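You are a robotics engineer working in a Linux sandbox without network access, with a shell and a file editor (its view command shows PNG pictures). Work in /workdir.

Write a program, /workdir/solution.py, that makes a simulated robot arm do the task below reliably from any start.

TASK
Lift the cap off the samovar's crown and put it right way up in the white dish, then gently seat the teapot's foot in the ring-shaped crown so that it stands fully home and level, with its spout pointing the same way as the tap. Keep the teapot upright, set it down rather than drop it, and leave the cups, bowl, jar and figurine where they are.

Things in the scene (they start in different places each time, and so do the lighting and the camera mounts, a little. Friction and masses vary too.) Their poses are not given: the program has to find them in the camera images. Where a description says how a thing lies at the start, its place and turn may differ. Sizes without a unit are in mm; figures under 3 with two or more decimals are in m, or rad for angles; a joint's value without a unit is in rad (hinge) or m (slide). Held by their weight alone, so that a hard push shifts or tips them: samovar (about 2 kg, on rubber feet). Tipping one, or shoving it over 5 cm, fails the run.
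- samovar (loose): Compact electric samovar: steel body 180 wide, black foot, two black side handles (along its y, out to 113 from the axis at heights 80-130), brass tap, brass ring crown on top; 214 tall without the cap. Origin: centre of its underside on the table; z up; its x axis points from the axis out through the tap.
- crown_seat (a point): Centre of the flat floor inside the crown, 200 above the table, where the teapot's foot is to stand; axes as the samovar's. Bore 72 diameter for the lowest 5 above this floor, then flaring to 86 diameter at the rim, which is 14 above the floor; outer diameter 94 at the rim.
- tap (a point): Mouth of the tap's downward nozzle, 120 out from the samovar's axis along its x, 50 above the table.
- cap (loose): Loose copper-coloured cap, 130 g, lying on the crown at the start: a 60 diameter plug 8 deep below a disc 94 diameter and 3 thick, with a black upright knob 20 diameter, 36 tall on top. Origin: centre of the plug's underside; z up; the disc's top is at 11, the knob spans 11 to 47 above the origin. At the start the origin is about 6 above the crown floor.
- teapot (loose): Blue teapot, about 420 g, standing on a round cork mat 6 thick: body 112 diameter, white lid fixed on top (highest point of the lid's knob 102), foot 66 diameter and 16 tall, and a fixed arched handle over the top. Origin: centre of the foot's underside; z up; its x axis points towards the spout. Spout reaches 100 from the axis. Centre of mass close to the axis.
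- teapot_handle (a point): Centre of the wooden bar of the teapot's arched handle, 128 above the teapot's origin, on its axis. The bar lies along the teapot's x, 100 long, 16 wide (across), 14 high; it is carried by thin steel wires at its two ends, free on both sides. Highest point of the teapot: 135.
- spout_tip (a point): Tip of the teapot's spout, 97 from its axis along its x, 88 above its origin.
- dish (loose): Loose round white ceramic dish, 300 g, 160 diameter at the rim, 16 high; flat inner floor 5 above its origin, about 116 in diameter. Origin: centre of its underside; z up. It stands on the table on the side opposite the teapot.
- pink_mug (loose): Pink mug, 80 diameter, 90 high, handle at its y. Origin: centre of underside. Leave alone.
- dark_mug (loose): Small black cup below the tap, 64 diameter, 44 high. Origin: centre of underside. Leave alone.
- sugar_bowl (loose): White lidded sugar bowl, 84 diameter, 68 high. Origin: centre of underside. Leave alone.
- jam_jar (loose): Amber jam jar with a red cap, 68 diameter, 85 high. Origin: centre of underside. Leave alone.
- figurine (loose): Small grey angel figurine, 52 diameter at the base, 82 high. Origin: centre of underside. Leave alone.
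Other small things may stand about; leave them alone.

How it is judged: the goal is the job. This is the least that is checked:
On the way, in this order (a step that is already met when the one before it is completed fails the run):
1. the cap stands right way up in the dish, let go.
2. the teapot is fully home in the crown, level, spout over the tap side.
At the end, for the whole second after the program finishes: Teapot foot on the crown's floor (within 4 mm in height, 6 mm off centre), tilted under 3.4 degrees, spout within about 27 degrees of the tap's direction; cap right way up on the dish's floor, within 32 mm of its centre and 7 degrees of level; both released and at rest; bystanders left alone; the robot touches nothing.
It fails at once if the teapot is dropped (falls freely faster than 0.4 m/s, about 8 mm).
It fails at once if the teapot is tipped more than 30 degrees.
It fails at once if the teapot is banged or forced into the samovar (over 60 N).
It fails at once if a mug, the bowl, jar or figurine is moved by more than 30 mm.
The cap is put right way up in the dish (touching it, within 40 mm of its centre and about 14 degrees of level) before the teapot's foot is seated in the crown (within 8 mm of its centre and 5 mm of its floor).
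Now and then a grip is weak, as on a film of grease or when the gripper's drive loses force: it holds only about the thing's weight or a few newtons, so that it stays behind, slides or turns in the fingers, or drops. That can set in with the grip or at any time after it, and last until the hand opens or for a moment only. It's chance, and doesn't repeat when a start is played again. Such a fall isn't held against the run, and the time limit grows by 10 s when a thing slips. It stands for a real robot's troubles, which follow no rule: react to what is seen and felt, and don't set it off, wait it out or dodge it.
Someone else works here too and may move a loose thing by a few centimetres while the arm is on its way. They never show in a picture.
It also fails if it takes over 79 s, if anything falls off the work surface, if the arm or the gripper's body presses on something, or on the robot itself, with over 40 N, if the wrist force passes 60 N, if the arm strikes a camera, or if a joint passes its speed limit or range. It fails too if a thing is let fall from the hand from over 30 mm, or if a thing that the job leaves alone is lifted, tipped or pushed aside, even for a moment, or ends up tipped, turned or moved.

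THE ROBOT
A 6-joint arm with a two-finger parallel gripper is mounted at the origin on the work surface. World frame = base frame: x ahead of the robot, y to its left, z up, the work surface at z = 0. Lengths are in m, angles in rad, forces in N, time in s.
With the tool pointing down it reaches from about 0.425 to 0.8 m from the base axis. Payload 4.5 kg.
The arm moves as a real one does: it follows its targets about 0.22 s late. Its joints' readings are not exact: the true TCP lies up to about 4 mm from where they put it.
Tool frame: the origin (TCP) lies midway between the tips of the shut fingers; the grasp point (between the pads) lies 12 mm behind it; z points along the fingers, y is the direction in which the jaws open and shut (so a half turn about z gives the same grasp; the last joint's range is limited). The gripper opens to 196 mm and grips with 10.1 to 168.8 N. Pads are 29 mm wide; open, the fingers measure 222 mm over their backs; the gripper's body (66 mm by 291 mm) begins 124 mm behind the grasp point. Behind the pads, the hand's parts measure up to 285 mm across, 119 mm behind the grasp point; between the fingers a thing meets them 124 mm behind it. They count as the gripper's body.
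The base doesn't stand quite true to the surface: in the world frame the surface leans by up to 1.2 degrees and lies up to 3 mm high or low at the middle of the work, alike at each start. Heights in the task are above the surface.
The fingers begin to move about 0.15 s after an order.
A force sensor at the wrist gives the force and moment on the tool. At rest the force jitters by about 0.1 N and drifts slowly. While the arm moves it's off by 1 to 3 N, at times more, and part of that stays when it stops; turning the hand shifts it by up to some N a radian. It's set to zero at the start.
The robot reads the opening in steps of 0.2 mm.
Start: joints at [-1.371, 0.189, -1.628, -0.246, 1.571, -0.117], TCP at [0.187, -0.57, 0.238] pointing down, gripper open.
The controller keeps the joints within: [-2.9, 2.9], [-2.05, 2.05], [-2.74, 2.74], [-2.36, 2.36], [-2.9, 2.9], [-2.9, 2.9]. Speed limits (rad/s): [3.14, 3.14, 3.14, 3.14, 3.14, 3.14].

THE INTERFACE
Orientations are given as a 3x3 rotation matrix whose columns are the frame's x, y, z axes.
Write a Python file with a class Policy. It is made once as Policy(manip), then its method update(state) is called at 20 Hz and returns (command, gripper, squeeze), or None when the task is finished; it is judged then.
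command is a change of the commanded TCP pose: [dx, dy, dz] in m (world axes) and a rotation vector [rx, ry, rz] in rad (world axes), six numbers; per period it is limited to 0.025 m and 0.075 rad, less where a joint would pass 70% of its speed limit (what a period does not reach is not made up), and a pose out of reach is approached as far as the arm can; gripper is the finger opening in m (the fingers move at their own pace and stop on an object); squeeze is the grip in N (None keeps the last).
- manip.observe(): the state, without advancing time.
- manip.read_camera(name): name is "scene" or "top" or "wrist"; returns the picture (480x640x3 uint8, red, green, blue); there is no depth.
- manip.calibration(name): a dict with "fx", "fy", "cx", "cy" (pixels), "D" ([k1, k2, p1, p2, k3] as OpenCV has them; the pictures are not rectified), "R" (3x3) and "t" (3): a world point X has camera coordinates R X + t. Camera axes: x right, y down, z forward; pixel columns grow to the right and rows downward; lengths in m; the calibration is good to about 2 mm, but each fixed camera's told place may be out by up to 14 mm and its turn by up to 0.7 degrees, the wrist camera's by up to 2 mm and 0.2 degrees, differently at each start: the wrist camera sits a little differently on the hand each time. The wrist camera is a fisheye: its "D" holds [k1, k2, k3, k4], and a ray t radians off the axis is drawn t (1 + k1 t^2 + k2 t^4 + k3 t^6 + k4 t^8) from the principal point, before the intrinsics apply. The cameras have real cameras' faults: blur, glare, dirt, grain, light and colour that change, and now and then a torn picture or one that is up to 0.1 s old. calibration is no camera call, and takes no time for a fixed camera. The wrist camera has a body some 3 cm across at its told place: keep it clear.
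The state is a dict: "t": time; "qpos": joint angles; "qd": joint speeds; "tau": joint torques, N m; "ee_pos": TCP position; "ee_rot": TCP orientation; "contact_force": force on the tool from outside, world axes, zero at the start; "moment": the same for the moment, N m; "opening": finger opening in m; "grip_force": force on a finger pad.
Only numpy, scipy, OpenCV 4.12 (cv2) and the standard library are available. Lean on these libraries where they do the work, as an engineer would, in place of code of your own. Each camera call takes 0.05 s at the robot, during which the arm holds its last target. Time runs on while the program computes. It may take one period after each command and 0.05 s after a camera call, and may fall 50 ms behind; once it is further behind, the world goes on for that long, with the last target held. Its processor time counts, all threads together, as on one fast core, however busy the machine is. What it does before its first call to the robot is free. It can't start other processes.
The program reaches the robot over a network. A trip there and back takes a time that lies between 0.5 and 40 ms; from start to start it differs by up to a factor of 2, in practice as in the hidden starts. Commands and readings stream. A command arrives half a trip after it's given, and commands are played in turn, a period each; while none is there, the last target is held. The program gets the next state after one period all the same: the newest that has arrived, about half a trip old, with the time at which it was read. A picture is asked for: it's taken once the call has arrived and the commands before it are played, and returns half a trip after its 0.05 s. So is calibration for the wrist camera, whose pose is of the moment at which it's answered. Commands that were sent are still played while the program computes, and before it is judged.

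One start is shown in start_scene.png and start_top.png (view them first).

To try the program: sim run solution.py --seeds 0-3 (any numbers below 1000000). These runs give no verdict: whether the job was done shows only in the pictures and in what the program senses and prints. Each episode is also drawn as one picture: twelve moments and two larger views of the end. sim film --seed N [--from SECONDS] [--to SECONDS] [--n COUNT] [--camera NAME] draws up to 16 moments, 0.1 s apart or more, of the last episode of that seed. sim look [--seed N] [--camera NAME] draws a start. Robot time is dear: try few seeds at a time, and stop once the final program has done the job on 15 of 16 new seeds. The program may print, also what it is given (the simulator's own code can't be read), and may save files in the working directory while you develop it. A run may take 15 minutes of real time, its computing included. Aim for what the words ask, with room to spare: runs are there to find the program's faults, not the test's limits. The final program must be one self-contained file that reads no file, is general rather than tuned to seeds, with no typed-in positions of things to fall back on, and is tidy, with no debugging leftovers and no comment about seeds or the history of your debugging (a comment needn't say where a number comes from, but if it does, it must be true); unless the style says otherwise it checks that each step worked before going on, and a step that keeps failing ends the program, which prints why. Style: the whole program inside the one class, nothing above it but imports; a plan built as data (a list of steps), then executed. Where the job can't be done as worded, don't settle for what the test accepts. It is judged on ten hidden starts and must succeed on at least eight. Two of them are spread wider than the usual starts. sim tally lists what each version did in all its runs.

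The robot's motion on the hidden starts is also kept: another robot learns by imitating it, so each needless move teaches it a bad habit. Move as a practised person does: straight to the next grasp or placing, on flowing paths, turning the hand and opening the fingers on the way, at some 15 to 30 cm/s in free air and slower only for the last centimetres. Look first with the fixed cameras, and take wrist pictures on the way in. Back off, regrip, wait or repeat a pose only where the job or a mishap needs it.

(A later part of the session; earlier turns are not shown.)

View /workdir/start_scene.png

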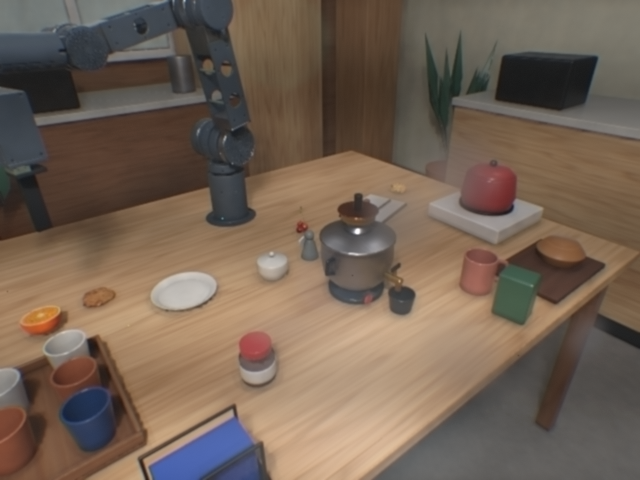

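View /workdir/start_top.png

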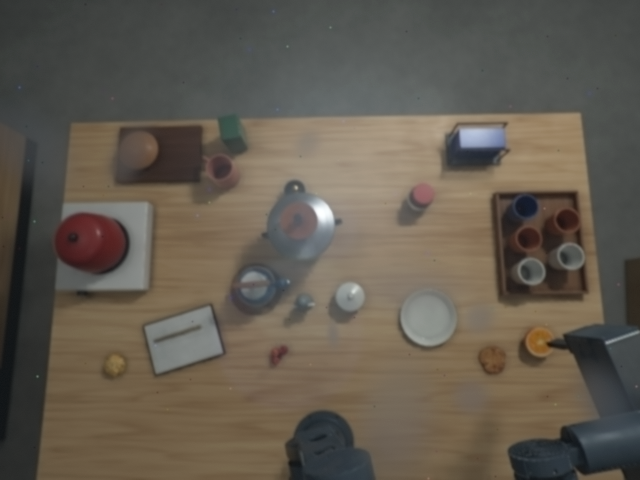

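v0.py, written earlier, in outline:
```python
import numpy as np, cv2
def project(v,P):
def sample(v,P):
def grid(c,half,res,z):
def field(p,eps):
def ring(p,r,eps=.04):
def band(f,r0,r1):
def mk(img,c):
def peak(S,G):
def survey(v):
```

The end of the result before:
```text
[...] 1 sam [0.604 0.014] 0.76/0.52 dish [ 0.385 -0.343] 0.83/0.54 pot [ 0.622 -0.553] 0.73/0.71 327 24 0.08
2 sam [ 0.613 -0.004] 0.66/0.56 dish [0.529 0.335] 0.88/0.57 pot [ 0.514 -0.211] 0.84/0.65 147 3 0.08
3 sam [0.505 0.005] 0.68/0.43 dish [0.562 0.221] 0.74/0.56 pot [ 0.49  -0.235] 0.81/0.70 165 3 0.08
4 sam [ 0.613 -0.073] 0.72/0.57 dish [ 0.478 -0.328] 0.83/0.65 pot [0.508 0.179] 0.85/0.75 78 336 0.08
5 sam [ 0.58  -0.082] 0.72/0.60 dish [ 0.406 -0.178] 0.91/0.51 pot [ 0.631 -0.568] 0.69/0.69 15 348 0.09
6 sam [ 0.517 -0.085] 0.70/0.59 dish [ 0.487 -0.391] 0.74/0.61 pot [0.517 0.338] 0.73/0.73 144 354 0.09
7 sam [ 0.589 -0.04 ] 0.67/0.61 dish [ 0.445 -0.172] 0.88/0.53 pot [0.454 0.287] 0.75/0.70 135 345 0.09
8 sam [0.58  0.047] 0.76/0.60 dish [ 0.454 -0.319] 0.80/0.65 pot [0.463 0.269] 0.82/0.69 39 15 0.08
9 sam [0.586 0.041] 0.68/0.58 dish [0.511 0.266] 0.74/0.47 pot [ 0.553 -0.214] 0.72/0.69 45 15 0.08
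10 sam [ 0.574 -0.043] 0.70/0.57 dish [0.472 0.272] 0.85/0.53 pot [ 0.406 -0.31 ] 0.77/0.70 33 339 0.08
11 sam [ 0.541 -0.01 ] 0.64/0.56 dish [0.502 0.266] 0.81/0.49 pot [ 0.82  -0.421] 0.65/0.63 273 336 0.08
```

```bash
cd /workdir; cat > probe1.py <<'E'
import numpy as np, cv2, pickle
class Policy:
    def __init__(s,m): s.m=m; s.g=None; s.log=[]; s.pics=[]
    def update(s,st):
        s.st=st
        if s.g is None:
            R=st['ee_rot']; s.p=np.r_[st['ee_pos'],np.arctan2(R[1,0],R[0,0])]; s.g=s.run()
        r=next(s.g,None); s.log.append((st,s.p.copy())); return r
    def pic(s,n='wrist',cal=False):
        a=s.m.observe(); im=s.m.read_camera(n); b=s.m.observe()
        c=s.m.calibration(n) if cal else None
        s.pics.append(dict(n=n,img=im,a=a,b=b,c=c,d=s.m.observe()))
    def go(s,q,shots=(),w=.07):
        a=s.p.copy(); q=np.array(q); n=int(max(np.linalg.norm((q-a)[:3])/.2,abs(q-a)[3]/.9,.7)*20)
        for i in range(1,n+1):
            u=i/n; p=a+(q-a)*(3*u*u-2*u**3); d=p-s.p; s.p=p
            yield np.r_[d[:3],0,0,d[3]],w,40
            if i in shots: s.pic()
        for i in range(10): yield np.zeros(6),w,40
        s.pic(cal=True)
    def run(s):
        yield from s.go([.514,-.211,.33,0])
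        yield from s.go([.613,-.004,.33,0],(10,13,16,19))
        yield from s.go([.613,-.004,.275,0])
        yield from s.go([.529,.335,.275,0]); s.pic('scene',True)
        yield from s.go([.529,.335,.1,0])
        yield from s.go([.529,.335,.29,0])
        yield from s.go([.514,-.211,.29,-.57])
        yield from s.go([.514,-.211,.17,-.57])
        pickle.dump((s.log,s.pics),open('/workdir/p1.pkl','wb'))
E
sim run probe1.py --seeds 2; python3 -c "
import pickle,cv2,numpy as np
np.set_printoptions(precision=4,suppress=True,linewidth=170)
log,pics=pickle.load(open('p1.pkl','rb'))
for p in pics:
    print(p['n'],p['a']['t'],p['b']['t'],p['d']['t'],p['b']['ee_pos'],end=' ')
    c=p['c']
    if c: R=p['d']['ee_rot'];print(R.T@(-c['R'].T@c['t']-p['d']['ee_pos']),end='')
    print()
for st,p in log[:125:2]: print('%.3f'%st['t'],p,st['ee_pos'],st['contact_force'].round(2),'%.4f'%st['opening'],st['ee_rot'][:2,2])
L=[p['img'][:,:,::-1] for p in pics]; L=[L[i] for i in (0,2,5,6,7,9,11,12,8)]
cv2.imwrite('m.png',np.vstack([np.hstack(L[i:i+3]) for i in range(0,9,3)]))
"
```

View /workdir/m.png

```text
seed 2: ran (17.57 s)
  peaks (forces smoothed over 0.04 s; joint_speed as a share of its limit): {'wrist_N': 2.38, 'joint_speed': 0.29}; upsets: ['dish was moved 19 mm at 9.3 s']
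seed 2 drawn, picture: /workdir/pics/film_13_2.png
1 run
wrist 2.9417 3.025 3.0417 [ 0.5139 -0.2113  0.3301] [ 0.0805  0.0088 -0.2454]
wrist 3.5417 3.6167 3.6167 [ 0.5389 -0.1606  0.3302] 
wrist 3.7667 3.8417 3.8417 [ 0.5597 -0.117   0.3302] 
wrist 3.9917 4.0667 4.0667 [ 0.5794 -0.0756  0.3303] 
wrist 4.2167 4.3 4.3 [ 0.5971 -0.0383  0.3302] 
wrist 4.95 5.025 5.05 [ 0.613  -0.0044  0.3302] [ 0.0805  0.0088 -0.2454]
wrist 6.25 6.325 6.35 [ 0.6131 -0.0041  0.2754] [ 0.0805  0.0088 -0.2454]
wrist 8.55 8.6333 8.65 [0.5291 0.3346 0.2752] [ 0.0805  0.0088 -0.2454]
scene 8.65 8.725 8.725 [0.5291 0.3347 0.2752] [ 0.7134  0.8586 -0.3297]
wrist 10.075 10.15 10.175 [0.5292 0.335  0.1007] [ 0.0805  0.0088 -0.2454]
wrist 11.575 11.6583 11.675 [0.5289 0.3348 0.2894] [ 0.0805  0.0088 -0.2454]
wrist 14.875 14.95 14.9667 [ 0.5141 -0.2109  0.2902] [ 0.0805  0.0088 -0.2454]
wrist 16.1667 16.2417 16.2667 [ 0.5142 -0.2112  0.1706] [ 0.0805  0.0088 -0.2454]
0.000 [ 0.1873 -0.5696  0.2385 -1.2525] [ 0.1869 -0.57    0.2384] [0. 0. 0.] 0.1965 [-0.0001  0.0005]
0.092 [ 0.1904 -0.5661  0.2393 -1.2405] [ 0.1869 -0.57    0.2384] [ 0.03  0.09 -0.22] 0.1965 [-0.0001  0.0004]
0.192 [ 0.1964 -0.5596  0.241  -1.2175] [ 0.1871 -0.57    0.2388] [-0.4  -0.08 -0.59] 0.1949 [ 0.     -0.0003]
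0.292 [ 0.205  -0.5501  0.2434 -1.1845] [ 0.1889 -0.5685  0.2399] [-0.9  -0.81 -0.21] 0.1777 [ 0.0003 -0.0016]
0.392 [ 0.216  -0.5381  0.2465 -1.1426] [ 0.1929 -0.5639  0.2407] [-0.87 -0.89 -1.21] 0.1561 [ 0.0002 -0.001 ]
0.492 [ 0.229  -0.5239  0.2501 -1.0928] [ 0.1996 -0.5566  0.2423] [-0.57 -1.52 -1.  ] 0.1339 [ 0.0001 -0.0005]
0.592 [ 0.2438 -0.5076  0.2543 -1.036 ] [ 0.2086 -0.5467  0.2448] [-0.49 -0.5   0.4 ] 0.1117 [ 0.0001 -0.0003]
0.692 [ 0.2601 -0.4897  0.2589 -0.9734] [ 0.22   -0.5345  0.2479] [ 0.03  0.06 -0.56] 0.0895 [ 0.0001 -0.0003]
0.792 [ 0.2777 -0.4704  0.2638 -0.9059] [ 0.2333 -0.5201  0.2516] [-0.67 -1.35  1.08] 0.0731 [ 0.0001 -0.0002]
0.892 [ 0.2963 -0.4499  0.269  -0.8346] [ 0.2483 -0.5039  0.2558] [ 1.02 -2.21  1.07] 0.0704 [ 0.0001 -0.0003]
0.992 [ 0.3156 -0.4287  0.2744 -0.7604] [ 0.2647 -0.486   0.2604] [-0.01  0.53  1.35] 0.0701 [ 0.0001 -0.0003]
1.092 [ 0.3355 -0.407   0.28   -0.6845] [ 0.2824 -0.4668  0.2653] [ 0.55 -1.16  0.2 ] 0.0701 [ 0.0002 -0.0004]
1.192 [ 0.3555 -0.385   0.2856 -0.6078] [ 0.301  -0.4466  0.2705] [-2.   -1.77  0.74] 0.0701 [ 0.0002 -0.0005]
1.292 [ 0.3754 -0.3631  0.2912 -0.5314] [ 0.3203 -0.4255  0.2758] [ 1.18 -2.88  0.81] 0.0701 [ 0.0002 -0.0004]
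1.392 [ 0.395  -0.3416  0.2967 -0.4562] [ 0.3396 -0.4036  0.2805] [ 0.55 -1.62 -2.5 ] 0.0701 [-0.0006  0.0009]
1.492 [ 0.414  -0.3207  0.302  -0.3833] [ 0.3594 -0.3819  0.286 ] [ 1.81 -0.79 -1.43] 0.0701 [-0.0006  0.0009]
1.592 [ 0.4321 -0.3008  0.3071 -0.3138] [ 0.379  -0.3603  0.2915] [ 0.47  2.82 -0.04] 0.0701 [-0.0006  0.0008]
1.692 [ 0.4492 -0.2822  0.3118 -0.2486] [ 0.3982 -0.3391  0.297 ] [ 0.83 -0.98 -2.01] 0.0701 [-0.0006  0.0007]
1.792 [ 0.4648 -0.265   0.3162 -0.1888] [ 0.4168 -0.3186  0.3031] [-0.1   0.07 -0.61] 0.0701 [ 0.0006 -0.0006]
1.892 [ 0.4787 -0.2498  0.3201 -0.1354] [ 0.4344 -0.299   0.3083] [0.15 0.13 2.02] 0.0701 [ 0.0009 -0.0008]
1.992 [ 0.4907 -0.2366  0.3235 -0.0894] [ 0.4508 -0.2807  0.313 ] [-1.6   1.34 -1.11] 0.0701 [ 0.001  -0.0008]
2.092 [ 0.5005 -0.2258  0.3262 -0.0518] [ 0.4658 -0.2639  0.3173] [ 1.33  0.67 -0.3 ] 0.0701 [ 0.001  -0.0007]
2.192 [ 0.5078 -0.2178  0.3283 -0.0237] [ 0.4792 -0.2491  0.3211] [0.28 1.99 0.  ] 0.0701 [ 0.001  -0.0007]
2.292 [ 0.5124 -0.2127  0.3296 -0.0061] [ 0.4905 -0.2363  0.3243] [ 1.59  0.95 -0.93] 0.0701 [ 0.001  -0.0006]
2.392 [ 0.514 -0.211  0.33   0.   ] [ 0.4998 -0.2262  0.3268] [-0.66  1.05  0.16] 0.0701 [ 0.0009 -0.0005]
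2.492 [ 0.514 -0.211  0.33   0.   ] [ 0.5066 -0.2189  0.3284] [0.18 0.67 0.02] 0.0701 [ 0.0005 -0.0003]
2.592 [ 0.514 -0.211  0.33   0.   ] [ 0.5107 -0.2146  0.3294] [0.49 0.81 0.3 ] 0.0701 [ 0.0002 -0.0001]
2.692 [ 0.514 -0.211  0.33   0.   ] [ 0.5126 -0.2126  0.3298] [-0.1   0.07 -0.1 ] 0.0701 [ 0. -0.]
2.792 [ 0.514 -0.211  0.33   0.   ] [ 0.5134 -0.2118  0.33  ] [ 0.21  0.12 -0.56] 0.0701 [-0.  0.]
2.892 [ 0.514 -0.211  0.33   0.   ] [ 0.5137 -0.2114  0.33  ] [-0.34  0.16 -0.3 ] 0.0701 [-0.0001  0.    ]
3.092 [ 0.5163 -0.2062  0.33    0.    ] [ 0.5139 -0.2112  0.3301] [ 0.03  0.04 -0.27] 0.0701 [-0.  0.]
3.192 [ 0.5226 -0.193   0.33    0.    ] [ 0.5141 -0.2109  0.3301] [-0.45 -0.81 -0.11] 0.0701 [-0. -0.]
3.292 [ 0.5321 -0.1732  0.33    0.    ] [ 0.5155 -0.2082  0.3301] [-0.4  -2.02 -0.5 ] 0.0701 [-0. -0.]
3.392 [ 0.5438 -0.1488  0.33    0.    ] [ 0.5195 -0.2     0.3301] [-0.99 -1.91  0.73] 0.0701 [-0. -0.]
3.492 [ 0.5568 -0.1216  0.33    0.    ] [ 0.5265 -0.1858  0.3302] [-1.52 -1.06  0.18] 0.0701 [ 0. -0.]
3.667 [ 0.5702 -0.0934  0.33    0.    ] [ 0.5442 -0.1497  0.3302] [0.7  0.01 0.81] 0.0701 [0.0001 0.    ]
3.767 [ 0.5832 -0.0662  0.33    0.    ] [ 0.5525 -0.1318  0.3302] [-1.77  0.24 -0.28] 0.0701 [-0. -0.]
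3.942 [ 0.5949 -0.0418  0.33    0.    ] [ 0.5688 -0.0978  0.3302] [1.39 1.22 0.27] 0.0701 [-0.  0.]
4.117 [ 0.6044 -0.022   0.33    0.    ] [ 0.584  -0.066   0.3302] [0.18 0.89 0.86] 0.0701 [0.0001 0.    ]
4.217 [ 0.6107 -0.0088  0.33    0.    ] [ 0.591  -0.0509  0.3302] [-0.18 -0.14 -0.04] 0.0701 [-0.0001  0.    ]
4.400 [ 0.613 -0.004  0.33   0.   ] [ 0.603  -0.0257  0.3301] [-0.66  0.63 -0.43] 0.0701 [-0.0001  0.    ]
4.500 [ 0.613 -0.004  0.33   0.   ] [ 0.6072 -0.0166  0.3301] [-1.1   1.63  1.29] 0.0701 [-0.0001  0.    ]
4.600 [ 0.613 -0.004  0.33   0.   ] [ 0.6103 -0.01    0.3301] [0.57 0.72 0.27] 0.0701 [-0.0001  0.    ]
4.700 [ 0.613 -0.004  0.33   0.   ] [ 0.6119 -0.0066  0.3301] [ 0.17 -0.05  0.52] 0.0701 [-0.0001  0.    ]
4.800 [ 0.613 -0.004  0.33   0.   ] [ 0.6125 -0.0052  0.3301] [ 0.35  0.31 -0.27] 0.0701 [0. 0.]
4.900 [ 0.613 -0.004  0.33   0.   ] [ 0.6128 -0.0046  0.3302] [ 0.11 -0.07 -0.13] 0.0701 [0. 0.]
5.100 [ 0.613 -0.004  0.327  0.   ] [ 0.613  -0.0043  0.3302] [ 0.23 -0.15 -0.24] 0.0701 [0. 0.]
5.200 [ 0.613  -0.004   0.3191  0.    ] [ 0.613  -0.0042  0.3302] [ 0.09  0.04 -0.24] 0.0701 [0. 0.]
5.300 [ 0.613  -0.004   0.3084  0.    ] [ 0.6132 -0.0042  0.3287] [-0.17  0.26  0.44] 0.0701 [ 0.0004 -0.    ]
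5.400 [ 0.613  -0.004   0.2966  0.    ] [ 0.6133 -0.0042  0.3235] [-0.34  1.14  0.86] 0.0701 [0. 0.]
5.500 [ 0.613  -0.004   0.2859  0.    ] [ 0.6133 -0.0042  0.3151] [-1.31 -0.    0.3 ] 0.0701 [-0.0006  0.0001]
5.600 [ 0.613 -0.004  0.278  0.   ] [ 0.6132 -0.0041  0.3053] [-0.27  1.25  0.58] 0.0701 [-0.0006  0.0001]
5.700 [ 0.613 -0.004  0.275  0.   ] [ 0.6131 -0.0041  0.2952] [ 0.57  0.12 -0.05] 0.0701 [-0.0001  0.    ]
5.800 [ 0.613 -0.004  0.275  0.   ] [ 0.613  -0.0041  0.2861] [ 0.34  0.11 -0.98] 0.0701 [-0.0004  0.0001]
5.900 [ 0.613 -0.004  0.275  0.   ] [ 0.6129 -0.0041  0.28  ] [ 0.2  -0.53 -0.67] 0.0701 [-0.0006  0.0001]
6.000 [ 0.613 -0.004  0.275  0.   ] [ 0.613  -0.0041  0.2773] [-0.13 -0.08 -0.4 ] 0.0701 [-0.0002  0.    ]
6.100 [ 0.613 -0.004  0.275  0.   ] [ 0.6131 -0.0041  0.2762] [-0.11  0.28 -0.17] 0.0701 [ 0.0002 -0.    ]
6.200 [ 0.613 -0.004  0.275  0.   ] [ 0.6131 -0.0041  0.2757] [ 0.25  0.24 -0.09] 0.0701 [ 0.0004 -0.    ]
6.400 [ 0.6122 -0.0006  0.275   0.    ] [ 0.6131 -0.0041  0.2753] [ 0.05 -0.16 -0.02] 0.0701 [ 0.0002 -0.    ]
6.500 [0.6098 0.009  0.275  0.    ] [ 0.613  -0.004   0.2752] [ 0.1  -0.68  0.11] 0.0701 [ 0.0001 -0.    ]
6.600 [0.6061 0.0239 0.275  0.    ] [ 0.6126 -0.002   0.2744] [ 0.09 -1.87 -0.46] 0.0701 [-0.0011  0.0001]
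6.700 [0.6012 0.0435 0.275  0.    ] [0.611  0.0039 0.274 ] [ 0.94 -0.69 -1.22] 0.0701 [-0.0019  0.0002]
6.800 [0.5955 0.0667 0.275  0.    ] [0.6085 0.0147 0.2744] [ 2.21 -0.3  -0.22] 0.0701 [-0.0012  0.0001]
```

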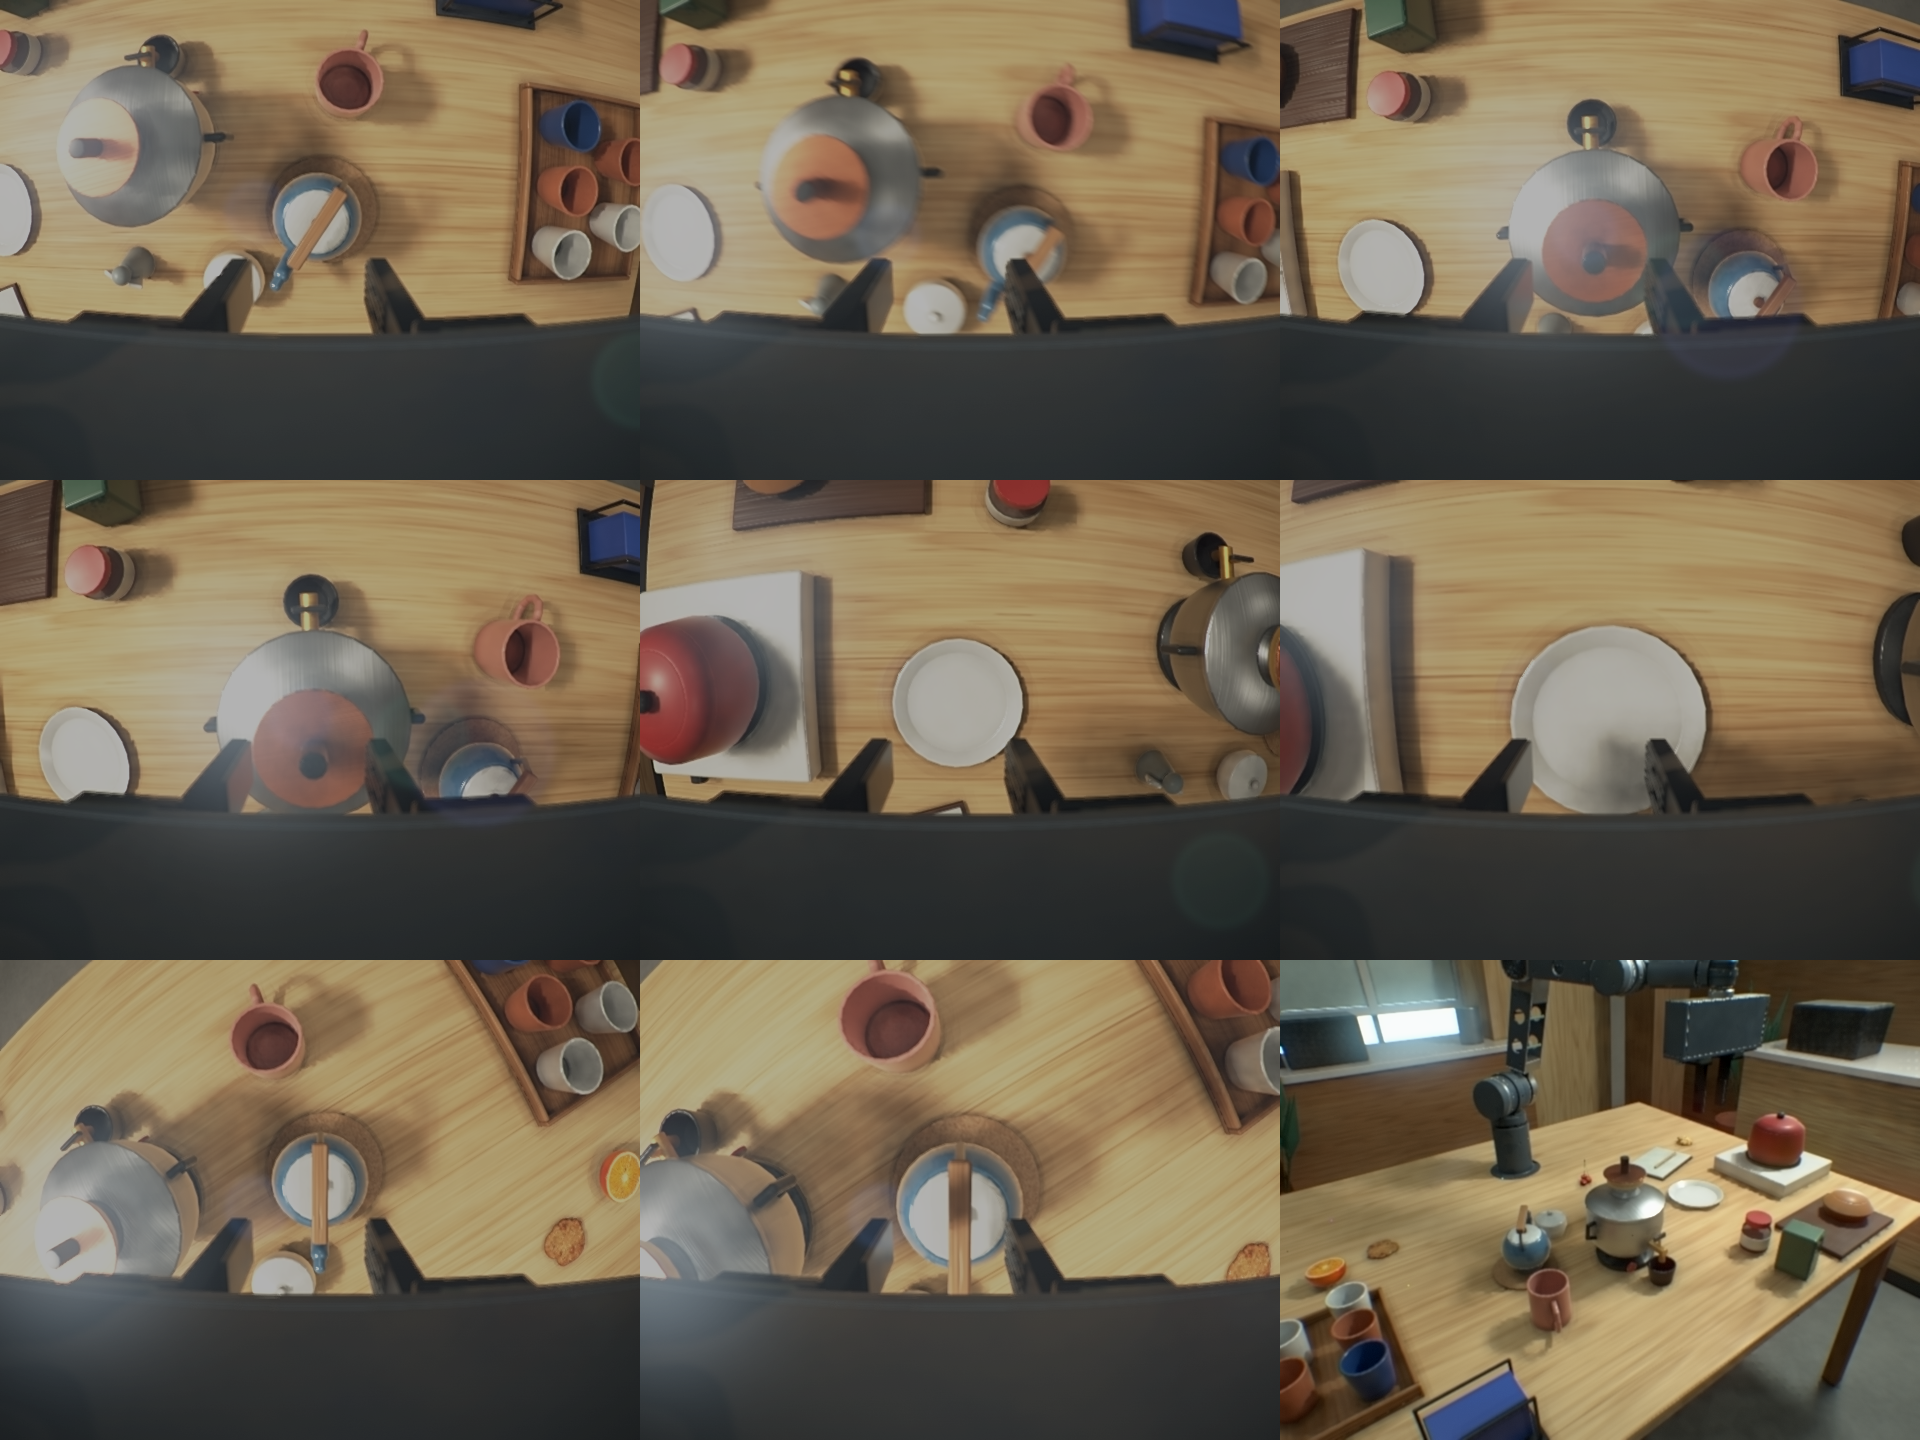

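```bash
cd /workdir; cat > t1.py <<'E'
from v0 import *
import pickle
from scipy.optimize import least_squares
np.set_printoptions(precision=4,suppress=True,linewidth=150)
log,pics=pickle.load(open('p1.pkl','rb'))
c=pics[0]['c'];s=pics[0]['d'];Rm=c['R']@s['ee_rot'];tm=c['R']@s['ee_pos']+c['t']
def view(p,k='b'):
    if p['n']!='wrist': return mk(p['img'],p['c'])
    s=p[k];R=Rm@s['ee_rot'].T;return mk(p['img'],dict(c,R=R,t=tm-R@s['ee_pos']))
a=np.linspace(0,2*np.pi,90,endpoint=False)
circ=lambda q:np.c_[q[0]+q[3]*np.cos(a),q[1]+q[3]*np.sin(a),q[2]+0*a]
def fit(vs,q,free):
    q=np.array(q,float)
    for w in (7,4,2.5):
        obs=[]
        for v in vs:
            u=project(v,circ(q));t=np.roll(u,-1,0)-np.roll(u,1,0);n=t[:,::-1]*[1,-1];n/=np.linalg.norm(n,axis=1)[:,None]
            o=np.arange(-w-.5,w+.51,.25);pr=np.exp(cv2.remap(v['img'],(u[:,None]+n[:,None]*o[:,None]).astype('f4'),None,cv2.INTER_CUBIC))
            g=np.linalg.norm(pr[:,4:]-pr[:,:-4],axis=2);obs.append((v,u+n*o[2:-2][g.argmax(1)][:,None],n))
        def f(x):
            q[free]=x;return np.concatenate([((project(v,circ(q))-e)*n).sum(1) for v,e,n in obs])
        r=least_squares(f,q[free],loss='cauchy',f_scale=.5);q[free]=r.x
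    return q,(abs(r.fun)<1).mean().round(2)
V=[view(p) for p in pics]
print('cap',fit([V[i] for i in(0,5,6,11)],[.613,-.004,.217,.047],[0,1,2,3]))
print('shoulder',fit([V[i] for i in(0,5,6,11)],[.613,-.004,.15,.09],[0,1,2,3]))
print('lid',fit([V[i] for i in(0,5,11,12)],[.514,-.211,.09,.037],[0,1,2,3]))
print('body',fit([V[i] for i in(0,5,11,12)],[.514,-.211,.06,.056],[0,1,2,3]))
print('dish',fit([V[i] for i in(5,6,7)],[.529,.335,.016,.08],[0,1,2,3]))
for i in (0,1,2,3,4,5,6,8,11):
    print(i,fit([V[i]],[.613,-.004,.217,.047],[0,1]),fit([V[i]],[.613,-.004,.15,.09],[0,1,2]),pics[i]['b']['ee_pos']-pics[i]['a']['ee_pos'])
L=[cv2.resize(pics[i]['img'][y:y+200,x:x+240,::-1],None,fx=3.5,fy=3.5,interpolation=cv2.INTER_CUBIC) for i,x,y in((12,200,140),(7,400,60))]
d=pickle.load(open('d0/s9.pkl','rb'));L2=cv2.resize(d['scene'][0][190:360,190:430,::-1],None,fx=7,fy=7,interpolation=cv2.INTER_CUBIC)
cv2.imwrite('m.png',cv2.resize(np.vstack([np.hstack(L),L2]),None,fx=.7,fy=.7))
E
python3 t1.py
```

View /workdir/m.png

```text
cap (array([ 0.6045, -0.0051,  0.2116,  0.0461]), np.float64(0.46))
shoulder (array([ 0.6008, -0.0079,  0.1528,  0.0895]), np.float64(0.51))
lid (array([ 0.5043, -0.215 ,  0.0947,  0.0378]), np.float64(0.61))
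body (array([ 0.5066, -0.2141,  0.0512,  0.0535]), np.float64(0.48))
dish (array([0.5162, 0.3286, 0.0177, 0.0803]), np.float64(0.71))
0 (array([ 0.6019, -0.0087,  0.217 ,  0.047 ]), np.float64(1.0)) (array([ 0.6018, -0.0081,  0.1506,  0.09  ]), np.float64(0.67)) [0.0001 0.0001 0.    ]
1 (array([0.6061, 0.0008, 0.217 , 0.047 ]), np.float64(0.63)) (array([0.607 , 0.003 , 0.1508, 0.09  ]), np.float64(0.64)) [0.0079 0.0159 0.    ]
2 (array([ 0.6054, -0.0003,  0.217 ,  0.047 ]), np.float64(0.57)) (array([0.6067, 0.0042, 0.1512, 0.09  ]), np.float64(0.62)) [0.0072 0.0148 0.0001]
3 (array([0.6079, 0.0055, 0.217 , 0.047 ]), np.float64(0.51)) (array([0.6065, 0.0057, 0.1486, 0.09  ]), np.float64(0.52)) [0.0067 0.0139 0.0001]
4 (array([ 0.6042, -0.0004,  0.217 ,  0.047 ]), np.float64(0.46)) (array([0.6058, 0.0004, 0.1559, 0.09  ]), np.float64(0.57)) [0.0061 0.0126 0.0001]
5 (array([ 0.6068, -0.0134,  0.217 ,  0.047 ]), np.float64(0.44)) (array([ 0.6108, -0.0096,  0.1319,  0.09  ]), np.float64(0.38)) [0.0001 0.0001 0.    ]
6 (array([ 0.6144, -0.0034,  0.217 ,  0.047 ]), np.float64(0.38)) (array([ 0.6103, -0.0099,  0.1448,  0.09  ]), np.float64(0.38)) [-0.      0.     -0.0001]
8 (array([ 0.5982, -0.0023,  0.217 ,  0.047 ]), np.float64(0.78)) (array([0.597 , 0.0004, 0.15  , 0.09  ]), np.float64(0.86)) [-0.      0.0001 -0.    ]
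11 (array([ 0.6013, -0.0075,  0.217 ,  0.047 ]), np.float64(0.71)) (array([ 0.6024, -0.0023,  0.1447,  0.09  ]), np.float64(0.54)) [-0.     -0.0001 -0.    ]
```

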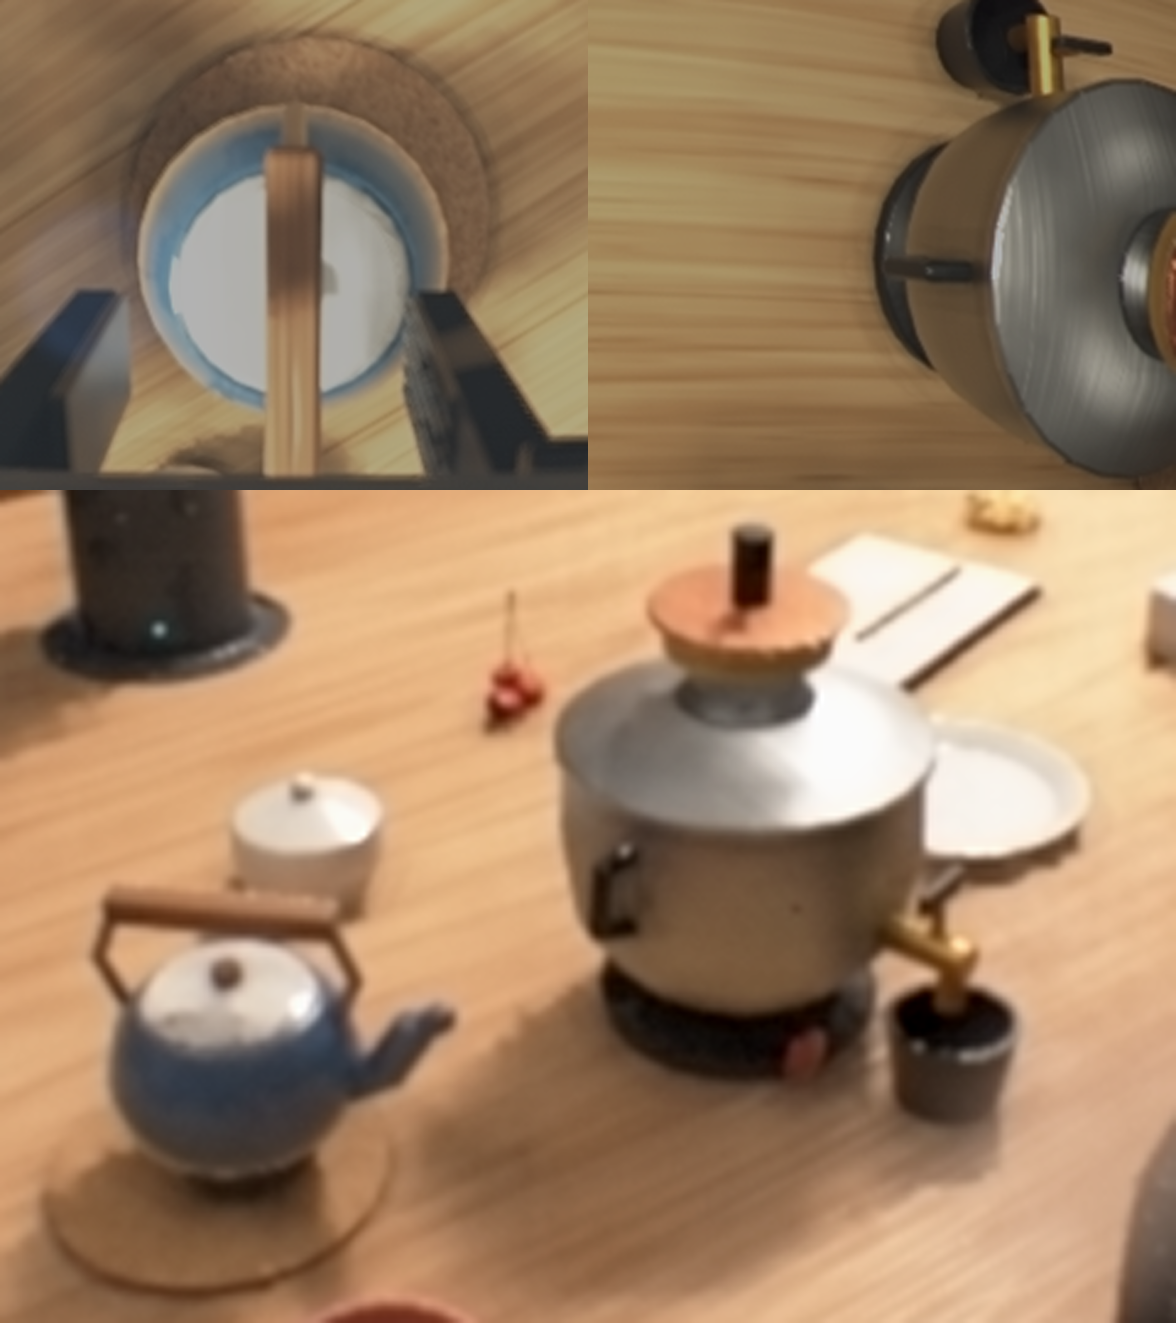

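```bash
cd /workdir; sed -i '/^print(.cap/,$d' t1.py; cat >> t1.py <<'E'
for nm,q,I in (('cap',[.602,-.008,.217,.047],(0,5,6,11)),('sh',[.602,-.008,.15,.09],(0,5,6,11)),('lid',[.504,-.215,.09,.039],(0,5,11,12)),('body',[.504,-.215,.056,.056],(0,5,11,12))):
    print(nm,fit([V[i] for i in I],q,[0,1,2,3]))
    for i in I: print('  ',i,fit([V[i]],q,[0,1,2]))
for i in (1,2,3,4):
    p=pics[i];d=p['b']['ee_pos']-p['a']['ee_pos'];dt=p['b']['t']-p['a']['t']
    q=fit([V[i]],[.602+.6*d[0],-.008+.6*d[1],.217,.047],[0,1]);print(q,dt,(q[0][:2]-[.602,-.0083])/d[:2]*dt)
E
python3 t1.py
```

```text
cap (array([ 0.6011, -0.0091,  0.219 ,  0.0469]), np.float64(0.66))
   0 (array([ 0.6019, -0.0093,  0.2181,  0.047 ]), np.float64(1.0))
   5 (array([ 0.5993, -0.0086,  0.2142,  0.047 ]), np.float64(0.87))
   6 (array([ 0.5988, -0.0085,  0.2147,  0.047 ]), np.float64(0.71))
   11 (array([ 0.6002, -0.0106,  0.2217,  0.047 ]), np.float64(0.73))
sh (array([ 0.6008, -0.0079,  0.1527,  0.0895]), np.float64(0.54))
   0 (array([ 0.6018, -0.0083,  0.1506,  0.09  ]), np.float64(0.66))
   5 (array([ 0.6   , -0.0076,  0.1509,  0.09  ]), np.float64(0.71))
   6 (array([ 0.6   , -0.0078,  0.1508,  0.09  ]), np.float64(0.6))
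   11 (array([ 0.6026, -0.0022,  0.1443,  0.09  ]), np.float64(0.53))
lid (array([ 0.5043, -0.215 ,  0.0945,  0.0378]), np.float64(0.6))
   0 (array([ 0.5025, -0.2165,  0.077 ,  0.039 ]), np.float64(0.78))
   5 (array([ 0.458 , -0.2655, -0.0446,  0.039 ]), np.float64(0.52))
   11 (array([ 0.502 , -0.2137,  0.0799,  0.039 ]), np.float64(0.79))
   12 (array([ 0.5015, -0.2133,  0.0836,  0.039 ]), np.float64(0.79))
body (array([ 0.5037, -0.2152,  0.0582,  0.0563]), np.float64(0.59))
   0 (array([ 0.5054, -0.217 ,  0.061 ,  0.056 ]), np.float64(0.83))
   5 (array([ 0.4899, -0.2305,  0.0012,  0.056 ]), np.float64(0.57))
   11 (array([ 0.5041, -0.2156,  0.0608,  0.056 ]), np.float64(0.91))
   12 (array([ 0.5036, -0.215 ,  0.061 ,  0.056 ]), np.float64(0.72))
(array([0.6062, 0.0009, 0.217 , 0.047 ]), np.float64(0.66)) 0.07499999999999973 [0.0397 0.0432]
(array([ 0.6051, -0.0002,  0.217 ,  0.047 ]), np.float64(0.62)) 0.07499999999999973 [0.0319 0.0412]
(array([0.6079, 0.0056, 0.217 , 0.047 ]), np.float64(0.46)) 0.07500000000000018 [0.0662 0.0749]
(array([ 0.6047, -0.0022,  0.217 ,  0.047 ]), np.float64(0.42)) 0.08329999999999949 [0.0367 0.0403]
```

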